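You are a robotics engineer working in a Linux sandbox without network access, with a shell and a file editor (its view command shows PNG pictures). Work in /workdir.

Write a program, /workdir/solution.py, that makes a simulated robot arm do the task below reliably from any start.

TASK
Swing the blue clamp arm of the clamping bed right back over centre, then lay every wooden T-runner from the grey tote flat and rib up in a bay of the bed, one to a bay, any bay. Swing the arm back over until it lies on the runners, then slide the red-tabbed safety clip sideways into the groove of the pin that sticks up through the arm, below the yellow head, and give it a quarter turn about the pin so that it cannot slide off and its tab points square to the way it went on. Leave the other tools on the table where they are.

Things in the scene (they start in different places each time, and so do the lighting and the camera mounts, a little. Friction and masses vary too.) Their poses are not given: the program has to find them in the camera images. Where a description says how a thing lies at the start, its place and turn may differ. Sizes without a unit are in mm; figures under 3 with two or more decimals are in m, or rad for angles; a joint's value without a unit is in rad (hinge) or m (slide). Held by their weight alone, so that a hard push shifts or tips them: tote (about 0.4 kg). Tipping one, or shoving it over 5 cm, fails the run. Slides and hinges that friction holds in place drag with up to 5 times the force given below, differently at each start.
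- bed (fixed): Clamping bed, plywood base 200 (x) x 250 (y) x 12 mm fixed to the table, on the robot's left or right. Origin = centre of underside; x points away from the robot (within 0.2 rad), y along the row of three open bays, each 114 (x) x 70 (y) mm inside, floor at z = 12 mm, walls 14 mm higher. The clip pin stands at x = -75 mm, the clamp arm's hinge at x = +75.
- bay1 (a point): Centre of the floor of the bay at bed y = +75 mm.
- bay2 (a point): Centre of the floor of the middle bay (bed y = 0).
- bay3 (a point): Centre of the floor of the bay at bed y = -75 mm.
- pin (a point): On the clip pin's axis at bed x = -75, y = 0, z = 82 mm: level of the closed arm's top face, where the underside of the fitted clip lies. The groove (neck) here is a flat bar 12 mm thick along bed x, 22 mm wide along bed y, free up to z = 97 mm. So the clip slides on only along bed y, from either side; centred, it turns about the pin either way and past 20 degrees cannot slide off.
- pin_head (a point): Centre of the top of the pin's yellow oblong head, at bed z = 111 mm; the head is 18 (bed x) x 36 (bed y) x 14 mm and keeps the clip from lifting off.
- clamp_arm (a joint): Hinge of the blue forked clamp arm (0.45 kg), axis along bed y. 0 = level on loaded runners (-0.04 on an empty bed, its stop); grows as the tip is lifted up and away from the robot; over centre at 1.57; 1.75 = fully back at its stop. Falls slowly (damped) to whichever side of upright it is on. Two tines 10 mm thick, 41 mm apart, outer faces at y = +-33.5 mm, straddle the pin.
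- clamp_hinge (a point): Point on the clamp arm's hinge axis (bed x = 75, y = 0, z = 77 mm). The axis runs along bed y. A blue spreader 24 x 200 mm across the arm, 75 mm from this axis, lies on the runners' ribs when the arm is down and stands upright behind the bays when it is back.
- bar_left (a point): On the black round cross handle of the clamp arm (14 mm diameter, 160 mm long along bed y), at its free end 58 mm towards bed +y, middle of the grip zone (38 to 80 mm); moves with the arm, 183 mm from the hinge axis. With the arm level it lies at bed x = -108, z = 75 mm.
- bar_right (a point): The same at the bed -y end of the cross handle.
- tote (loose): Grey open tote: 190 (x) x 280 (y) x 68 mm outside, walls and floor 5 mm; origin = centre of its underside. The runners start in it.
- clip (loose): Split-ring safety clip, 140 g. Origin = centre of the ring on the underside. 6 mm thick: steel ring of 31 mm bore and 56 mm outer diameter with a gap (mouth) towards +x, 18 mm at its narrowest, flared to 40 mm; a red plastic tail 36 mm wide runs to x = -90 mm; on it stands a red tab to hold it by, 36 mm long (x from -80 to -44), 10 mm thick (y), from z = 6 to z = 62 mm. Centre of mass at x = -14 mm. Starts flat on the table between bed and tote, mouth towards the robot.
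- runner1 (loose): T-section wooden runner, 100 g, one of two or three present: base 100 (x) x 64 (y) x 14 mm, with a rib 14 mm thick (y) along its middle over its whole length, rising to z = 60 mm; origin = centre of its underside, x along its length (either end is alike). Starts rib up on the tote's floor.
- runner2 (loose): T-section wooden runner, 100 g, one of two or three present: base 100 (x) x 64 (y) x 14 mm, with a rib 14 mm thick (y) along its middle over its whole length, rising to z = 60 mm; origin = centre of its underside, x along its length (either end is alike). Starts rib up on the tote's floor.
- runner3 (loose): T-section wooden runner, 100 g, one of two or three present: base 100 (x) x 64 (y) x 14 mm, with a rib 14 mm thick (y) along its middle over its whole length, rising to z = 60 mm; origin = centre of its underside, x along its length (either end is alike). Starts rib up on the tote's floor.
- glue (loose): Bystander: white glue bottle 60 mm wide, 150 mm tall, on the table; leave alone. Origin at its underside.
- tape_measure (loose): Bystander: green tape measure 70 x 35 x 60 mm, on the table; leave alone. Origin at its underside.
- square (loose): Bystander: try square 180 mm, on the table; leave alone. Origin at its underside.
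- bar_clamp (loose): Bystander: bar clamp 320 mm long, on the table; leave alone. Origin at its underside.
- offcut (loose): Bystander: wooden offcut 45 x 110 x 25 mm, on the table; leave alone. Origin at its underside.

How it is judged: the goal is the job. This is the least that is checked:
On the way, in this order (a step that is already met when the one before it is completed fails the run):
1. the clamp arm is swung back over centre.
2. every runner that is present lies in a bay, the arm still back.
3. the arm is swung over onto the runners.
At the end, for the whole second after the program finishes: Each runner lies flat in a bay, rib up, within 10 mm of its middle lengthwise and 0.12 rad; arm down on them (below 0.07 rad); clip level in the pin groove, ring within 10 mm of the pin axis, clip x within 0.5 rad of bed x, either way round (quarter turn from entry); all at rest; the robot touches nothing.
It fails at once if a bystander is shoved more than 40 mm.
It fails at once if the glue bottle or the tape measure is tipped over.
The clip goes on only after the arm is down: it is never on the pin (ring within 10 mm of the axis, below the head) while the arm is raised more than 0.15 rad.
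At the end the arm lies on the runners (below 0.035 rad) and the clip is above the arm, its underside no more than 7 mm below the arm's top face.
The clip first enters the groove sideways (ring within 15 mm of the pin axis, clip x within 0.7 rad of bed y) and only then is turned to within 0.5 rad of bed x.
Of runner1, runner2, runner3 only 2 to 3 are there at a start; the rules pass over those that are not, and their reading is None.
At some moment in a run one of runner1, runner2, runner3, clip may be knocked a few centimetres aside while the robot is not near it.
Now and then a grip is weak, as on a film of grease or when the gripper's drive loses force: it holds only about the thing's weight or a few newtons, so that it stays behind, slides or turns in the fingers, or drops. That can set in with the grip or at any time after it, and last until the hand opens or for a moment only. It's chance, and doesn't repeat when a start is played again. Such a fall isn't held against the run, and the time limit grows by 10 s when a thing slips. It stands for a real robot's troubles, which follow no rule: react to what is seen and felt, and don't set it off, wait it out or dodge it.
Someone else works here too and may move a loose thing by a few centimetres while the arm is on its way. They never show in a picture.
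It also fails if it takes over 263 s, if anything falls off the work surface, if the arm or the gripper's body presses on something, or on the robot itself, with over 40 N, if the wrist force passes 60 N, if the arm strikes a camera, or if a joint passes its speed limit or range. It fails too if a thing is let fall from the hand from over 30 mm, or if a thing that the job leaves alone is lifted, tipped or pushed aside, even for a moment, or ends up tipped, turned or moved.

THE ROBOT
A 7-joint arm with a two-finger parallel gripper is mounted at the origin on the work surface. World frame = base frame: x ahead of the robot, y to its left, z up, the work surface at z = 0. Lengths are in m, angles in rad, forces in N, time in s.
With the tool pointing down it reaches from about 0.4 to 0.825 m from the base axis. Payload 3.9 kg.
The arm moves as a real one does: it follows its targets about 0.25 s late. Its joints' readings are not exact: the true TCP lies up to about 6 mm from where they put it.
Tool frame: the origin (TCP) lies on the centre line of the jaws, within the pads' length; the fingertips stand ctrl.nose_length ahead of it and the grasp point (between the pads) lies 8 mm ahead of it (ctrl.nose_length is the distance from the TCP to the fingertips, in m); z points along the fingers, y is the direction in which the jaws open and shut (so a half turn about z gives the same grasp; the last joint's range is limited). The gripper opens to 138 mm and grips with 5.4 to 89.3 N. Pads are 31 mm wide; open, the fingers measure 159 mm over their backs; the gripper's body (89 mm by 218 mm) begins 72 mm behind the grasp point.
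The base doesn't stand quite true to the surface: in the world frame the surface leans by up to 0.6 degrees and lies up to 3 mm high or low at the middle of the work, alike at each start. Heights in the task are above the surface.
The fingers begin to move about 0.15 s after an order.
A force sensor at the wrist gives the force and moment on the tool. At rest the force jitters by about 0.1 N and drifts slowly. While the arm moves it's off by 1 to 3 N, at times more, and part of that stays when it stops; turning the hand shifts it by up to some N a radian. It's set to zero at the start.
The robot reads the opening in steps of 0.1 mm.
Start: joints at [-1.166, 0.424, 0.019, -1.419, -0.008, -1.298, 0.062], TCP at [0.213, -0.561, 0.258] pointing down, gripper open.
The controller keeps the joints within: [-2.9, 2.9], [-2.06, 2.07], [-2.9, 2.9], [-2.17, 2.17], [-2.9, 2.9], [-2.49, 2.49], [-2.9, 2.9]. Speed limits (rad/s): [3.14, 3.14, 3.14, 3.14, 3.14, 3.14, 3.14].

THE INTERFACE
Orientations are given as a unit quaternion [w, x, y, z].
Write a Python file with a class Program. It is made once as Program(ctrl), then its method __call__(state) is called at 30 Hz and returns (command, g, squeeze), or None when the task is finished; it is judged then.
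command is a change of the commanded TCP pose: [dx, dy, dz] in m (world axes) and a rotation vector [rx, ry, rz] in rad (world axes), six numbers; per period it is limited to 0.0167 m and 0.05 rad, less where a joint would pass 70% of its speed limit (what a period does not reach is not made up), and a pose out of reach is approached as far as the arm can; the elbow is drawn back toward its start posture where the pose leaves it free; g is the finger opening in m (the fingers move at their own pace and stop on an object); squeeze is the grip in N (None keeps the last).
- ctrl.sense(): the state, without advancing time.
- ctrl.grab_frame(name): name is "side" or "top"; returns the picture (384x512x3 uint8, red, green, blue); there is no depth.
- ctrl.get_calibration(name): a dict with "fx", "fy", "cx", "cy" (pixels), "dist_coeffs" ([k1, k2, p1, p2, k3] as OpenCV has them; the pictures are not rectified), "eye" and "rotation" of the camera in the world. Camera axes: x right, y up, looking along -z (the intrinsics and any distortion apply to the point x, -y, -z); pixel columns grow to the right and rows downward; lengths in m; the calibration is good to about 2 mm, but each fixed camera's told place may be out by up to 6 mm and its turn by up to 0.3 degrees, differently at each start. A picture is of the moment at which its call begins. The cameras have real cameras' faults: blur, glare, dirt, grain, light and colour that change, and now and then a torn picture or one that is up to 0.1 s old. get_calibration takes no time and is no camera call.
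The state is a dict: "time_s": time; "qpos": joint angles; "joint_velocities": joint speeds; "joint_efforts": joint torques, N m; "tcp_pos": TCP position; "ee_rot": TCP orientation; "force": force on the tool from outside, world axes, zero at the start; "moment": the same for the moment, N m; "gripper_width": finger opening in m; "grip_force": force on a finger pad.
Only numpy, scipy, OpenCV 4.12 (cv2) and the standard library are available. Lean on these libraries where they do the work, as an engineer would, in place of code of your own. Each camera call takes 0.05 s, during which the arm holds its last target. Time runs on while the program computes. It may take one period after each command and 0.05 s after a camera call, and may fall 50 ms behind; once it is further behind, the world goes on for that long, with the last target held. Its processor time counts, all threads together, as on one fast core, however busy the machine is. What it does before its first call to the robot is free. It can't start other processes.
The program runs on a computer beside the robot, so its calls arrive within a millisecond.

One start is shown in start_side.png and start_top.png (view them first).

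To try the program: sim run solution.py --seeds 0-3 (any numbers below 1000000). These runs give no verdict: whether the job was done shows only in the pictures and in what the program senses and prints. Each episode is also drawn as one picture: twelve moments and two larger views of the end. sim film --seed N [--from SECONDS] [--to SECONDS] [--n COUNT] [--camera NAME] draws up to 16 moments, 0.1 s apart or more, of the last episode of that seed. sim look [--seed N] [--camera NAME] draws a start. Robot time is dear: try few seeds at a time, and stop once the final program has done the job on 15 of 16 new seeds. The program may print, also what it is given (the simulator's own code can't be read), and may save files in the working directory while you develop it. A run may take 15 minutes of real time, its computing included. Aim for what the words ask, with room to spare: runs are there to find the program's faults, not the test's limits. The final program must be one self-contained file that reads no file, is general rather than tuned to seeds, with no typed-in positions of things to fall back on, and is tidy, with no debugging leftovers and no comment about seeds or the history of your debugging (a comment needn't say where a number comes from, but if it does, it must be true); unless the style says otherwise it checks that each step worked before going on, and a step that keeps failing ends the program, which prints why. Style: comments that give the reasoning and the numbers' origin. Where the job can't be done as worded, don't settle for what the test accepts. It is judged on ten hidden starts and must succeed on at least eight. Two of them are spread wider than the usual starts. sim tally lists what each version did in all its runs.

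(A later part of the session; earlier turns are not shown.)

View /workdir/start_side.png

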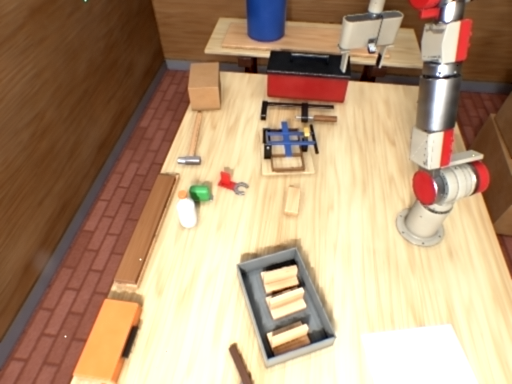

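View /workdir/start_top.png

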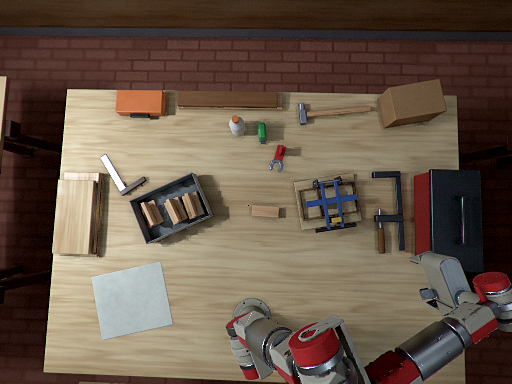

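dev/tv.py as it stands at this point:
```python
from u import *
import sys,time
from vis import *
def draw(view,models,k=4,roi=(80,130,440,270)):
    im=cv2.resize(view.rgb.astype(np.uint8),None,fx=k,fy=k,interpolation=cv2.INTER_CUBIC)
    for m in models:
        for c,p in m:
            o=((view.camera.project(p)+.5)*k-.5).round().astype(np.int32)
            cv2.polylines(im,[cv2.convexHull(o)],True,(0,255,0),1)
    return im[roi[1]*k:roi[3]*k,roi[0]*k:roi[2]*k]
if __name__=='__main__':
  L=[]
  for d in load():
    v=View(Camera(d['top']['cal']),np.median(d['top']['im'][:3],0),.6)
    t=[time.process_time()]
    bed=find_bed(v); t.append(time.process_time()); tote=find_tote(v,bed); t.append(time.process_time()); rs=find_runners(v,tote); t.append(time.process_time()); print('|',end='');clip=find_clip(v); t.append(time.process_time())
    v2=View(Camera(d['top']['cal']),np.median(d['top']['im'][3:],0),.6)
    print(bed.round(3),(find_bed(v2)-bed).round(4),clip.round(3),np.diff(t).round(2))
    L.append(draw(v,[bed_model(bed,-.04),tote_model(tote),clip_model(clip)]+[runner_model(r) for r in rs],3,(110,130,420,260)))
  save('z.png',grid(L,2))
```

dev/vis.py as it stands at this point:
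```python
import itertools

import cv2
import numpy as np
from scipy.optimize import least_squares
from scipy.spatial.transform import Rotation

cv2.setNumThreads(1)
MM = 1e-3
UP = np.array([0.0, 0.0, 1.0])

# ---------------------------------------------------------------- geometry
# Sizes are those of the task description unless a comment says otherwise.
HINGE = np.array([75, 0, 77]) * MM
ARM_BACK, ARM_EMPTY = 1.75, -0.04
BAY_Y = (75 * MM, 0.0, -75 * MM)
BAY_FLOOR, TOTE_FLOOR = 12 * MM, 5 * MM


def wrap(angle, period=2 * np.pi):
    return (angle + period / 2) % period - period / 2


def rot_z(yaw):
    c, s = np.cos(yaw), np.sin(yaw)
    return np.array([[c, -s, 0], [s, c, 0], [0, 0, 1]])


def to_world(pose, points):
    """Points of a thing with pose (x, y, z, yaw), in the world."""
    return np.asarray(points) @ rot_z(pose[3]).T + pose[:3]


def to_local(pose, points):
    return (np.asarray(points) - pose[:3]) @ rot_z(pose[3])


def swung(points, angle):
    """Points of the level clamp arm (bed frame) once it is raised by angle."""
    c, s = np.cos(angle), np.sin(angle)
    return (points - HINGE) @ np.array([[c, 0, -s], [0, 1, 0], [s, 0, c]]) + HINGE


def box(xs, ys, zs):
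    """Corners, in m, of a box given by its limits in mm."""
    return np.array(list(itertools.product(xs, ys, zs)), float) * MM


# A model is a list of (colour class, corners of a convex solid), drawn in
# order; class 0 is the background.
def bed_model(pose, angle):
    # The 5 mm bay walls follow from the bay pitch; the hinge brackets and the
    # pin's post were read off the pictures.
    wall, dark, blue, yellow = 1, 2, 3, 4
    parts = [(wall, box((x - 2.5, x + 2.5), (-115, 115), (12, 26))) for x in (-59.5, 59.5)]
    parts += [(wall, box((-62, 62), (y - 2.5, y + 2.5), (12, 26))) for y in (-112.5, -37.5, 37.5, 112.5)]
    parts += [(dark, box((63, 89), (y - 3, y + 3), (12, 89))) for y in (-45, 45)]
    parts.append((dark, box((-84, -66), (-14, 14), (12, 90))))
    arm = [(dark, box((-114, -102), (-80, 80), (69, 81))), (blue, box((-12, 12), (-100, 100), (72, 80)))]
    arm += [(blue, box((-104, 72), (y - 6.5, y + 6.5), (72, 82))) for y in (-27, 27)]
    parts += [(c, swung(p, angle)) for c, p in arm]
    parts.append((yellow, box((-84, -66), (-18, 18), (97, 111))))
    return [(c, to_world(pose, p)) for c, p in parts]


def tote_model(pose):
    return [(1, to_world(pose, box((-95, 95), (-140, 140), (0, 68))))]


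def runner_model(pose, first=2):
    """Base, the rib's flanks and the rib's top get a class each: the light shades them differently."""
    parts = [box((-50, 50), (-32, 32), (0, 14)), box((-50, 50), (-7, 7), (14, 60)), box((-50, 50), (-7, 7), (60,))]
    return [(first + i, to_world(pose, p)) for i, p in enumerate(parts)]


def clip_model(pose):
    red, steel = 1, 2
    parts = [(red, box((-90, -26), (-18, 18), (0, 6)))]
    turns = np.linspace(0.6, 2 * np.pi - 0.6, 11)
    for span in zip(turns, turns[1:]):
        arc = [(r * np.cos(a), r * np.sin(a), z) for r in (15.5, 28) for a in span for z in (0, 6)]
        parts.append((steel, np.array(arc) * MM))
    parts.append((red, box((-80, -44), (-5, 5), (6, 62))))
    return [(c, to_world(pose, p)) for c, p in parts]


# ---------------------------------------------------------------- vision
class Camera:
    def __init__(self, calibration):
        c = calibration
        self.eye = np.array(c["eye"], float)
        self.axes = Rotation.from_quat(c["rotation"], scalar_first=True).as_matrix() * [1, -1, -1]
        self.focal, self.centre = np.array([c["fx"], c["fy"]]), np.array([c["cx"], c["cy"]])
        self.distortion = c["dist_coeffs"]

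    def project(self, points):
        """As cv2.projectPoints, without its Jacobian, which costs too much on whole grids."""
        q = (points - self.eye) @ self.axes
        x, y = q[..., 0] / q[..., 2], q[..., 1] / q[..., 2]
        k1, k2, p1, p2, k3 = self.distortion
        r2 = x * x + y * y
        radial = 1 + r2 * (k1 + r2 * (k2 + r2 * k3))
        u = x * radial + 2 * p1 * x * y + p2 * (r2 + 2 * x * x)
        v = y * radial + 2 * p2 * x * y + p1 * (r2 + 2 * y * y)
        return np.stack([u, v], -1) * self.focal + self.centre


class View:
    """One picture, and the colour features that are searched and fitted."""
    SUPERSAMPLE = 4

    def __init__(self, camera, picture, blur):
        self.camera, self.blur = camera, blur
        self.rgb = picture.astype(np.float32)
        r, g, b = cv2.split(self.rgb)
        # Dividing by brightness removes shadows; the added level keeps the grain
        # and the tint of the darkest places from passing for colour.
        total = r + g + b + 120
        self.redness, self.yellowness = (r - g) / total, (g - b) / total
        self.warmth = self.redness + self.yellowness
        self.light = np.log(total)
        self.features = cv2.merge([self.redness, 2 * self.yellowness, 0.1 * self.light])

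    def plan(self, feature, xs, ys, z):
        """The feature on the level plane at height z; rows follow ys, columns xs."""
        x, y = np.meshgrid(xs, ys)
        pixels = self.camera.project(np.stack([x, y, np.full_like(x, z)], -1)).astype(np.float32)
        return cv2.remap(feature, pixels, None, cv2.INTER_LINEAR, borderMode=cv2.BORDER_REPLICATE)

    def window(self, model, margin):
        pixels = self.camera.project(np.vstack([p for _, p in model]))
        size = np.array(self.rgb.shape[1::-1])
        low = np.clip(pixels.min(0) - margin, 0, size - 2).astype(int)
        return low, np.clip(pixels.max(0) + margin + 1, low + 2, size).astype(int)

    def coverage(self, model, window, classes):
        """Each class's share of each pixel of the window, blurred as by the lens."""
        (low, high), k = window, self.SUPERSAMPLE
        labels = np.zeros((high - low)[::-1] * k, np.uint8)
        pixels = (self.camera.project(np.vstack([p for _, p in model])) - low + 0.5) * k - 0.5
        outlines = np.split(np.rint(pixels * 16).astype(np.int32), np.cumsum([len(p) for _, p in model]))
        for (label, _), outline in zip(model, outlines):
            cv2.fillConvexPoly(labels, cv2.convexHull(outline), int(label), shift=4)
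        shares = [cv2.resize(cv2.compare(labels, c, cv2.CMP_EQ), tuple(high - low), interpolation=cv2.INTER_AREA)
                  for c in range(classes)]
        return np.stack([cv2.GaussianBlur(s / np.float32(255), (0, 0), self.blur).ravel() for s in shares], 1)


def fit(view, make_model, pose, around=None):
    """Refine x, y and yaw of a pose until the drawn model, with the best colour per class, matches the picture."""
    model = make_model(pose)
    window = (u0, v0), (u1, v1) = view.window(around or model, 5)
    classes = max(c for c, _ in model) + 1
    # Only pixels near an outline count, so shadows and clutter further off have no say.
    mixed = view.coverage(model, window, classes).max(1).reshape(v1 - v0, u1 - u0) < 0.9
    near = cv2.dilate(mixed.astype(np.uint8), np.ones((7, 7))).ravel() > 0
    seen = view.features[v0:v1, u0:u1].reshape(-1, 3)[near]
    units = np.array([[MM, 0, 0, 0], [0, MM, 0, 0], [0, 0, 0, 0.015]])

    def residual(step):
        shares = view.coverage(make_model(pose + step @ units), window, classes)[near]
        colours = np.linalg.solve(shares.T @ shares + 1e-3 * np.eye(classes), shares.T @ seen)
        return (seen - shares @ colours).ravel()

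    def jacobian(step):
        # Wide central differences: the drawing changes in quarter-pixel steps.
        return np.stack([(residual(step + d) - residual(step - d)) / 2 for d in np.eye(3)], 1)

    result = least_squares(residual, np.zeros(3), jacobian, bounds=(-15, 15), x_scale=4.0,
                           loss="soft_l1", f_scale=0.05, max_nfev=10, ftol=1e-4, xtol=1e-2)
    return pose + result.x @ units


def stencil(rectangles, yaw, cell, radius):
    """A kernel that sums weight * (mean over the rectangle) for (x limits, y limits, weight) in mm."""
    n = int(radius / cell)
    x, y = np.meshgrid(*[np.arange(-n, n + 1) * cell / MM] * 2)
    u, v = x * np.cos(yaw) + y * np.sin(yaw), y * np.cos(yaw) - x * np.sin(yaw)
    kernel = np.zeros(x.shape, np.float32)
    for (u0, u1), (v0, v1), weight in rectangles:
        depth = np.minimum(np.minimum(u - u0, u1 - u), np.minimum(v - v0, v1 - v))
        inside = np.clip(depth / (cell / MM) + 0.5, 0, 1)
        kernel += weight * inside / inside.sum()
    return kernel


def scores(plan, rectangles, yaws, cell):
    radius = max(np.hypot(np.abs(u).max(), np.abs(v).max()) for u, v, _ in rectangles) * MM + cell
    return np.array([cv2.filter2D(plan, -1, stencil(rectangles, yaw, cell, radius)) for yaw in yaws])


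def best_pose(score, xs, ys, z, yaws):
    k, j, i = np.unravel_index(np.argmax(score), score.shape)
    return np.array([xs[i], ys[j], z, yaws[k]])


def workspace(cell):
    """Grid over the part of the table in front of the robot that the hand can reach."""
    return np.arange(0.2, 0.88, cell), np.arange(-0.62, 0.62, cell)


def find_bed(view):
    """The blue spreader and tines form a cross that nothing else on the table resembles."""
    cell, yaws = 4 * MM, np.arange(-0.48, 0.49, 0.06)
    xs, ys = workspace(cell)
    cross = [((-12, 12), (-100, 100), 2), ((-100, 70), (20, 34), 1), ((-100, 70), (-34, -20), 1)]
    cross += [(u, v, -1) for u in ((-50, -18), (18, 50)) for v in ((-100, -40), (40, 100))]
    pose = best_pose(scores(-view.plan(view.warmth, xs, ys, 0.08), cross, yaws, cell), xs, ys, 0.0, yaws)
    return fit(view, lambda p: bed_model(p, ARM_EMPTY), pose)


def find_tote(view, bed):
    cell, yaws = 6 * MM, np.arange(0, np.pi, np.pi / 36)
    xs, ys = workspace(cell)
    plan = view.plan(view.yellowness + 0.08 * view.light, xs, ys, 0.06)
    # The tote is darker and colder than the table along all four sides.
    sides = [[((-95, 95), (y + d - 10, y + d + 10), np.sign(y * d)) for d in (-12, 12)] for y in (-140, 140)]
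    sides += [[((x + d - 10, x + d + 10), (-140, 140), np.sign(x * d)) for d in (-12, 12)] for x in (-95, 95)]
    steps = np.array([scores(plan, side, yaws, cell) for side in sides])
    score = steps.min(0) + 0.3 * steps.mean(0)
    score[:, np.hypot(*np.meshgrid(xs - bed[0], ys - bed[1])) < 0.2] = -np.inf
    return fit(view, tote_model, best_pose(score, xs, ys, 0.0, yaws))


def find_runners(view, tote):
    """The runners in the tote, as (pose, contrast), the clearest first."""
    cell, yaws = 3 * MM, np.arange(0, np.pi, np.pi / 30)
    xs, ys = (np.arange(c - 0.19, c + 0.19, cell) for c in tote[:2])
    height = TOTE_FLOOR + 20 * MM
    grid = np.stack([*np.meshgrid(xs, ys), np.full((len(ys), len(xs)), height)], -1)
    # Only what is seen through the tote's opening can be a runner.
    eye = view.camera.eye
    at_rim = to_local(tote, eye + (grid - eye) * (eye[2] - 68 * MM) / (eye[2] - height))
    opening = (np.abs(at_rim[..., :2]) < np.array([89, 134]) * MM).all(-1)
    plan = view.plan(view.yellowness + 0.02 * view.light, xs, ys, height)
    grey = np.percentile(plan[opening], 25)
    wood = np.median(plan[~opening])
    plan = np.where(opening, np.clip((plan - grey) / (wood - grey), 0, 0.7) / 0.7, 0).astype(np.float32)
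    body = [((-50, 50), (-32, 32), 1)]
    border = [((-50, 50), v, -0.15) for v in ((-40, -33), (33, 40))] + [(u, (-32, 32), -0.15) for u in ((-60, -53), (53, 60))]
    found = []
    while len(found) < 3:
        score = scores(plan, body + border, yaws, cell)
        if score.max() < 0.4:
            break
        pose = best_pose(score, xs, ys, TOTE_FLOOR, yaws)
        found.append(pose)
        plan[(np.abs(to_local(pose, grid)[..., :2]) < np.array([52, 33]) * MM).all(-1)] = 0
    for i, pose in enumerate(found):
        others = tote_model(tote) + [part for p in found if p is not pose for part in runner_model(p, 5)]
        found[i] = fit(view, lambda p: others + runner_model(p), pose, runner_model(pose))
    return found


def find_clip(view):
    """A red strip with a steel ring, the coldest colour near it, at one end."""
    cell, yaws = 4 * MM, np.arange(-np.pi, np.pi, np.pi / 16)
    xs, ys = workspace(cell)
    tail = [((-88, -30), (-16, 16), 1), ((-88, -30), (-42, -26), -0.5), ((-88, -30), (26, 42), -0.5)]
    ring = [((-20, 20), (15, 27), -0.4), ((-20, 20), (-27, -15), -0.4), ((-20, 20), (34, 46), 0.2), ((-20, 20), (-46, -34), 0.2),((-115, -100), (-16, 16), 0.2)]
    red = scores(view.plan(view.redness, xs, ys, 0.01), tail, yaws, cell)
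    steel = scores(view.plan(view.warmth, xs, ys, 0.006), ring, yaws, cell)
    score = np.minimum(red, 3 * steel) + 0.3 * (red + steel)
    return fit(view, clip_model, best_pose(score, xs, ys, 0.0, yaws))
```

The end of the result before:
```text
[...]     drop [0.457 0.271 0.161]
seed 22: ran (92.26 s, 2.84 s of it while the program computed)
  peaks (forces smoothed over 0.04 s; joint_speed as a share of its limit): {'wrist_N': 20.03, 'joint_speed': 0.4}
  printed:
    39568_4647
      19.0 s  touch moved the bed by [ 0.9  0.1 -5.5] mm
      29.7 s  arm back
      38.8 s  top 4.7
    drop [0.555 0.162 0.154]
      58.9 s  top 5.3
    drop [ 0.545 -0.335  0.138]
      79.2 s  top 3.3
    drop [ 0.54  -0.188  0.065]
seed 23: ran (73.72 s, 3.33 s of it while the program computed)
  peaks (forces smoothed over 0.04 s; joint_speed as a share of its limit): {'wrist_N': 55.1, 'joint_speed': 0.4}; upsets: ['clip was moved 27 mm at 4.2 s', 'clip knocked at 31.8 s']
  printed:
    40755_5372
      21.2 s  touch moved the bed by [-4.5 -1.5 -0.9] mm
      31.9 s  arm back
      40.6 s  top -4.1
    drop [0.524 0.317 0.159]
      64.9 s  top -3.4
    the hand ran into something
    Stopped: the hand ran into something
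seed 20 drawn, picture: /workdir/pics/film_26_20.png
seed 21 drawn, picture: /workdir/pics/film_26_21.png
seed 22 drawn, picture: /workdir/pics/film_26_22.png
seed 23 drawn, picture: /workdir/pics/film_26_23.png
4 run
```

```bash
cd /workdir/dev; cat > dv.py <<'E'
from tv import *
L=[]
for f in sorted(glob.glob('../data/d_*.pkl')):
    d=pickle.load(open(f,'rb'))
    for lab,ims in d['V'][1:]:
        for n in ('top','side'):
            u=Camera(d['cal'][n]).project(np.r_[lab['at'][:2],.03]).astype(int)
            im=cv2.resize(ims[n][u[1]-45:u[1]+45,u[0]-50:u[0]+50],None,fx=3,fy=3,interpolation=cv2.INTER_CUBIC); cv2.putText(im,f[10:15],(5,20),0,.6,(255,255,0),2); L.append(im)
save('z.png',grid(L,6))
E
python3 dv.py
```

View /workdir/pics/z.png

View /workdir/pics/film_26_23.png

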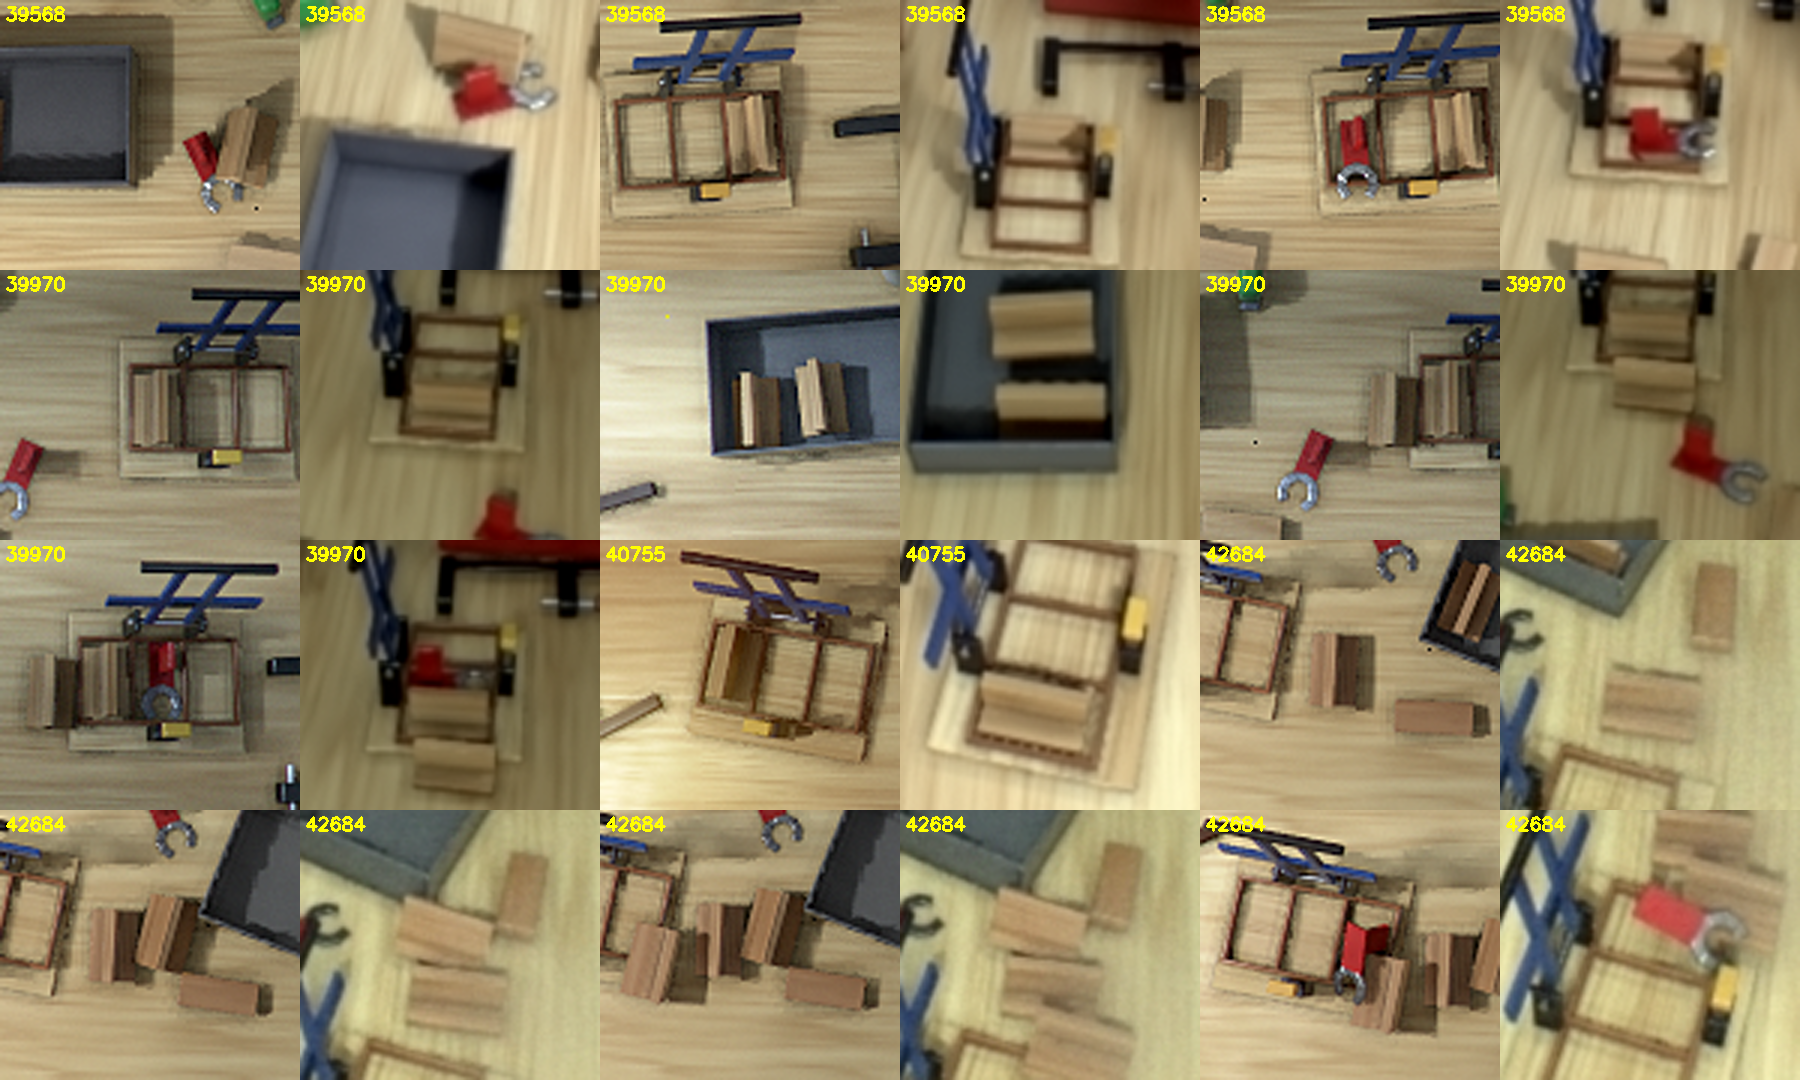

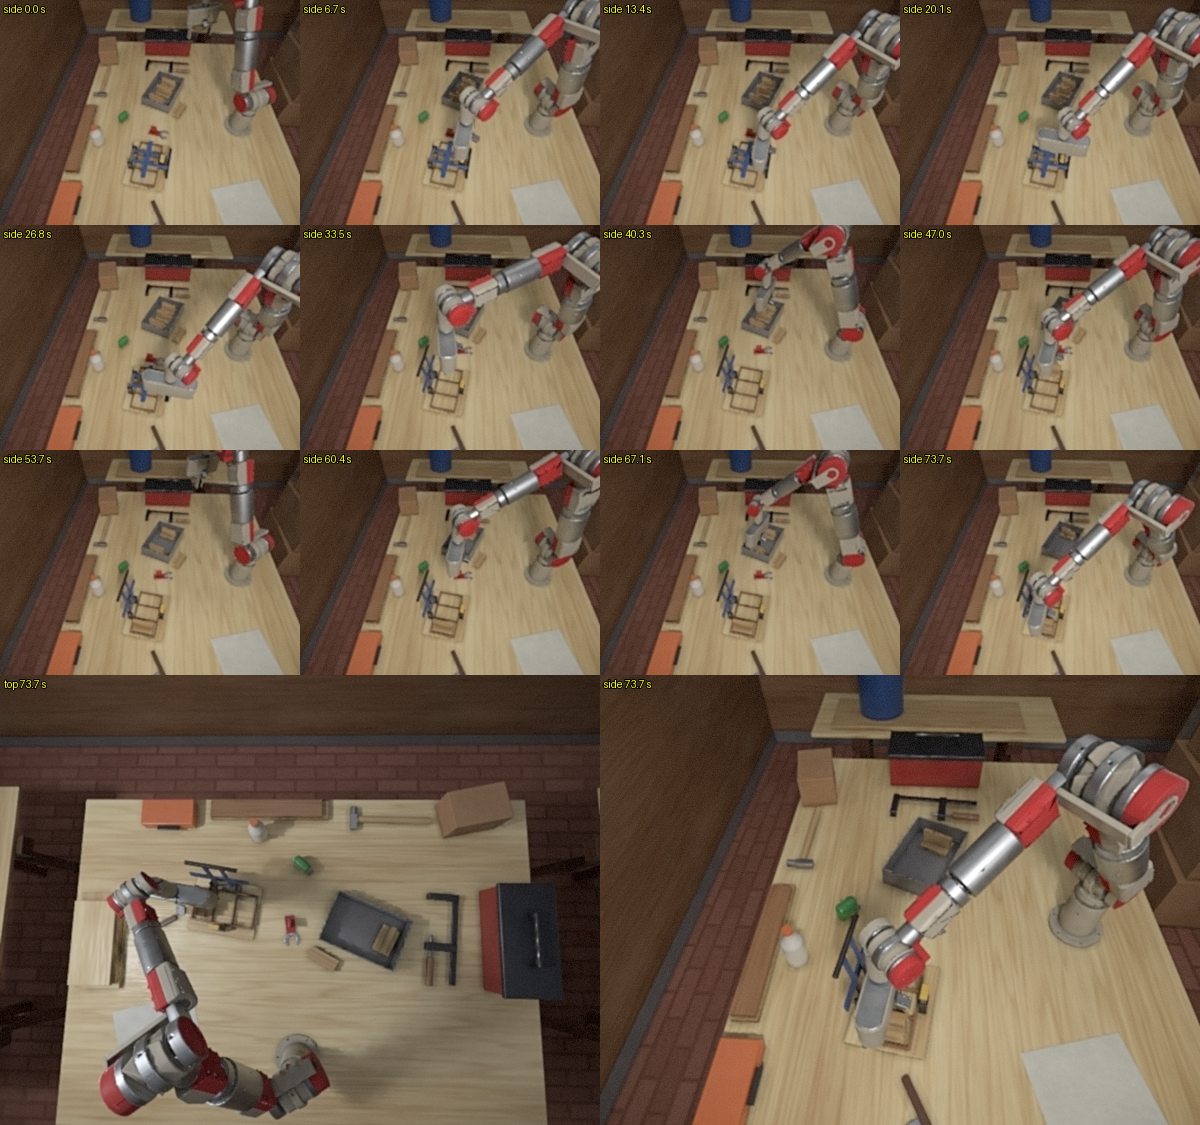

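```bash
cd /workdir/dev; python3 - <<'E'
s=open('vis.py').read()
def rep(a,b):
    global s
    assert s.count(a)==1,(a,s.count(a)); s=s.replace(a,b)
rep("import least_squares","import differential_evolution, least_squares")
rep('''    def window(self, model''','''    def edges(self, before=None):
        """Edge strength from 0 to 1 per direction and pixel; given an earlier view, of new edges only."""
        def strength(features):
            smooth = cv2.GaussianBlur(features * np.float32([1, 1, 6]), (0, 0), 0.7)
            du, dv = cv2.Sobel(smooth, -1, 1, 0) / 8, cv2.Sobel(smooth, -1, 0, 1) / 8
            turns = np.arange(DIRECTIONS) * np.pi / DIRECTIONS
            across = np.array([np.linalg.norm(dv * np.float32(np.cos(a)) - du * np.float32(np.sin(a)), axis=2)
                               for a in turns])
            return np.maximum(across - np.roll(across, DIRECTIONS // 2, 0), 0)

        found = strength(self.features)
        if before is not None:
            found = np.minimum(found, strength(self.features - before.features))
        return found / (found + 0.02 / self.blur * 0.6)

    def window(self, model''')
rep('''class Camera:''','''DIRECTIONS = 8


class Camera:''')
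s+='''

class Outline:
    """Points on the edges of a thing, for scoring many poses (x, y, z, yaw, pitch, roll) at once."""

    def __init__(self, boxes, circles=()):
        self.boxes = [(b.min(0), b.max(0)) for b in boxes]
        points, tangents = [], []
        for corners in boxes:
            for a, b in itertools.combinations(corners, 2):
                if np.count_nonzero(a != b) == 1:
                    count = round(np.linalg.norm(b - a) / (18 * MM))
                    points += [a + (b - a) * (i + 0.5) / count for i in range(count)]
                    tangents += [(b - a) / np.linalg.norm(b - a)] * count
        for radius, z, turns in circles:
            points += [(radius * np.cos(a), radius * np.sin(a), z) for a in turns]
            tangents += [(-np.sin(a), np.cos(a), 0) for a in turns]
        self.points, self.tangents = np.float32(points), np.float32(tangents)

    def support(self, camera, edges, poses):
        """Mean strength of the picture's edges under the points that the thing itself does not hide."""
        axes = Rotation.from_euler("ZYX", poses[:, 3:]).as_matrix().astype(np.float32)
        eye = np.einsum("ni,nij->nj", camera.eye - poses[:, :3], axes).astype(np.float32)
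        visible = np.ones((len(poses), len(self.points)), bool)
        for low, high in self.boxes:
            enter, leave = np.float32(0), np.float32(1)
            for k in range(3):
                a, b = ((np.float32(c) - self.points[:, k]) / eye[:, k, None] for c in (low[k] + MM / 4, high[k] - MM / 4))
                enter, leave = np.maximum(enter, np.minimum(a, b)), np.minimum(leave, np.maximum(a, b))
            visible &= enter > leave
        # Over so small a thing the projection is linear enough.
        frame = camera.project(poses[:, None, :3] + 0.03 * np.concatenate([0 * axes[:, :1], axes.mT], 1))
        slope = ((frame[:, 1:] - frame[:, :1]) / 0.03).astype(np.float32)
        pixels, along = self.points @ slope + frame[:, :1].astype(np.float32), self.tangents @ slope
        direction = np.rint(np.arctan2(along[..., 1], along[..., 0]) * (DIRECTIONS / np.pi)) % DIRECTIONS
        pixels[..., 1] = np.clip(pixels[..., 1], 0, edges.shape[1] - 1) + direction * edges.shape[1]
        strength = cv2.remap(edges.reshape(-1, edges.shape[2]), pixels, None, cv2.INTER_LINEAR)
        weight = visible * np.linalg.norm(along, axis=2)
        return (strength * weight).sum(1) / weight.sum(1)


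RUNNER = Outline([p for _, p in runner_model(np.zeros(4))[:2]])
CLIP = Outline([box((-90, -26), (-18, 18), (6, 6.6)), box((-80, -44), (-5, 5), (6, 62))],
               [(28 * MM, 6 * MM, np.linspace(0.9, 5.4, 10)), (15.5 * MM, 6 * MM, np.linspace(0.9, 5.4, 6))])


def search(score, centre, radius, heights, rolls, turn=np.pi):
    """Best pose of a fallen thing: scatter poses, then let the best of them evolve, leaning as they like."""
    rng = np.random.default_rng(0)
    results = []
    for roll, lift in rolls:
        n = 24000
        poses = np.c_[centre[:2] + rng.uniform(-radius, radius, (n, 2)), rng.choice(heights, n) + lift,
                      rng.uniform(-turn / 2, turn / 2, n), np.zeros(n), np.full(n, roll)]
        values = np.concatenate([score(part) for part in np.split(poses, 8)])
        for _ in range(4):
            start = poses[values.argmax()]
            span = np.array([0.02, 0.02, 0.02, 0.35, 0.35, 0.5])
            result = differential_evolution(
                lambda p: 0.1 * np.abs(p[4:].T - start[4:]).sum(1) + 5 * np.maximum(lift - 6 * MM - p[2], 0) - score(p.T),
                list(zip(start - span, start + span)), x0=start, popsize=12, maxiter=30, mutation=(0.3, 0.8),
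                polish=False, vectorized=True, updating="deferred", rng=rng)
            results.append((-result.fun, result.x))
            values[(np.linalg.norm(poses[:, :2] - start[:2], axis=1) < 0.02) & (np.abs(wrap(poses[:, 3] - start[3], turn)) < 0.4)] = 0
    return sorted(results, key=lambda r: -r[0])
'''
open('vis.py','w').write(s)
E
cat > ts.py <<'E'
from tv import *
def draw6(view,model,pose,at):
    R=Rotation.from_euler('ZYX',pose[3:]); k=3
    im=cv2.resize(view.rgb.astype(np.uint8),None,fx=k,fy=k,interpolation=cv2.INTER_CUBIC)
    for c,p in model:
        o=((view.camera.project(R.apply(p)+pose[:3])+.5)*k-.5).round().astype(np.int32); cv2.polylines(im,[cv2.convexHull(o)],True,(0,255,0),1)
    u=view.camera.project(np.r_[at[:2],.03]).astype(int)
    return im[(u[1]-45)*k:(u[1]+45)*k,(u[0]-50)*k:(u[0]+50)*k]
if __name__=='__main__':
  L=[]
  for f in sorted(glob.glob('../data/d_*.pkl')):
    d=pickle.load(open(f,'rb')); cams={n:Camera(d['cal'][n]) for n in d['cal']}
    mk=lambda ims:[View(cams[n],ims[n],b) for n,b in (('top',.6),('side',1.2))]
    ref=mk(d['V'][0][1]); bed=find_bed(ref[0]); b2=fit(ref[1],lambda p:bed_model(p,ARM_EMPTY),bed); b2=fit(ref[1],lambda p:bed_model(p,ARM_EMPTY),b2); print((b2-bed).round(4)); cams['side'].eye+=(bed-b2)[:3]
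    known=[]
    for lab,ims in d['V'][1:]:
        t=time.process_time()
        vs=mk(ims); E=[v.edges(r) for v,r in zip(vs,ref)]; O=CLIP if lab['clip'] else RUNNER
        def score(p):
            s=sum(w*O.support(v.camera,e,p) for v,e,w in zip(vs,E,(.6,.4)))
            for k in known if not lab['clip'] else []: s=s*(np.linalg.norm(p[:,:2]-k[:2],axis=1)>.05)
            return s
        if lab['clip']: r=search(score,lab['at'],.14,[0,.012,.026],[(0,0)],2*np.pi)
        else: r=search(score,lab['at'],.14,[0,.012,.026],[(0,0),(2.07,.035),(-2.07,.035)])
        print(round(time.process_time()-t,1),[round(x[0],2) for x in r],r[0][1].round(3))
        known.append(r[0][1])
        for v in vs: L.append(draw6(v,(clip_model if lab['clip'] else runner_model)(np.zeros(4)),r[0][1],lab['at']))
  save('z.png',grid(L,6))
E
OMP_NUM_THREADS=1 python3 ts.py
```

View /workdir/pics/z.png

```text
[0.0025 0.0009 0.     0.0042]
3.3 [np.float64(0.43), np.float64(0.43), np.float64(0.4), np.float64(0.38), np.float64(0.37), np.float64(0.37), np.float64(0.36), np.float64(0.35), np.float64(0.34), np.float64(0.33), np.float64(0.27), np.float64(0.24)] [ 0.549  0.049  0.042 -0.252  0.019  2.075]
2.7 [np.float64(0.52), np.float64(0.48), np.float64(0.46), np.float64(0.46), np.float64(0.43), np.float64(0.43), np.float64(0.41), np.float64(0.41), np.float64(0.4), np.float64(0.38), np.float64(0.38), np.float64(0.36)] [ 0.537 -0.322  0.03   0.039 -0.019  2.423]
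0.9 [np.float64(0.55), np.float64(0.49), np.float64(0.45), np.float64(0.42)] [ 0.475 -0.192  0.025 -3.103 -0.232 -0.04 ]
[0.0056 0.0058 0.     0.0057]
2.7 [np.float64(0.44), np.float64(0.44), np.float64(0.42), np.float64(0.42), np.float64(0.41), np.float64(0.4), np.float64(0.4), np.float64(0.39), np.float64(0.38), np.float64(0.38), np.float64(0.35), np.float64(0.33)] [ 0.688 -0.409  0.081 -1.069  0.027  2.045]
2.3 [np.float64(0.63), np.float64(0.61), np.float64(0.61), np.float64(0.61), np.float64(0.61), np.float64(0.6), np.float64(0.6), np.float64(0.59), np.float64(0.55), np.float64(0.54), np.float64(0.51), np.float64(0.51)] [ 0.547  0.33   0.069  0.081 -0.027  2.027]
2.5 [np.float64(0.52), np.float64(0.49), np.float64(0.49), np.float64(0.49), np.float64(0.49), np.float64(0.48), np.float64(0.48), np.float64(0.48), np.float64(0.47), np.float64(0.46), np.float64(0.43), np.float64(0.4)] [ 0.528 -0.227  0.015 -0.052 -0.004 -0.13 ]
1.1 [np.float64(0.59), np.float64(0.51), np.float64(0.5), np.float64(0.5)] [ 0.519 -0.35   0.015 -3.156 -0.024  0.061]
[-0.0034 -0.001   0.      0.0083]
2.6 [np.float64(0.46), np.float64(0.42), np.float64(0.4), np.float64(0.4), np.float64(0.39), np.float64(0.39), np.float64(0.39), np.float64(0.39), np.float64(0.38), np.float64(0.37), np.float64(0.35), np.float64(0.33)] [ 0.544  0.363  0.042 -0.148 -0.027  1.915]
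[-0.0111 -0.0108  0.     -0.    ]
2.5 [np.float64(0.58), np.float64(0.58), np.float64(0.58), np.float64(0.58), np.float64(0.58), np.float64(0.57), np.float64(0.55), np.float64(0.5), np.float64(0.48), np.float64(0.48), np.float64(0.46), np.float64(0.4)] [ 0.43   0.102  0.029 -0.023 -0.039 -2.186]
2.6 [np.float64(0.56), np.float64(0.51), np.float64(0.51), np.float64(0.5), np.float64(0.46), np.float64(0.44), np.float64(0.44), np.float64(0.42), np.float64(0.4), np.float64(0.4), np.float64(0.38), np.float64(0.37)] [ 0.431  0.158  0.04  -0.011 -0.015  2.046]
2.8 [np.float64(0.5), np.float64(0.5), np.float64(0.49), np.float64(0.46), np.float64(0.44), np.float64(0.44), np.float64(0.41), np.float64(0.41), np.float64(0.4), np.float64(0.39), np.float64(0.36), np.float64(0.32)] [ 0.445  0.036  0.045 -0.206  0.03  -2.02 ]
1.3 [np.float64(0.47), np.float64(0.46), np.float64(0.44), np.float64(0.42)] [ 0.576  0.294  0.015 -1.885  0.09  -0.043]
```

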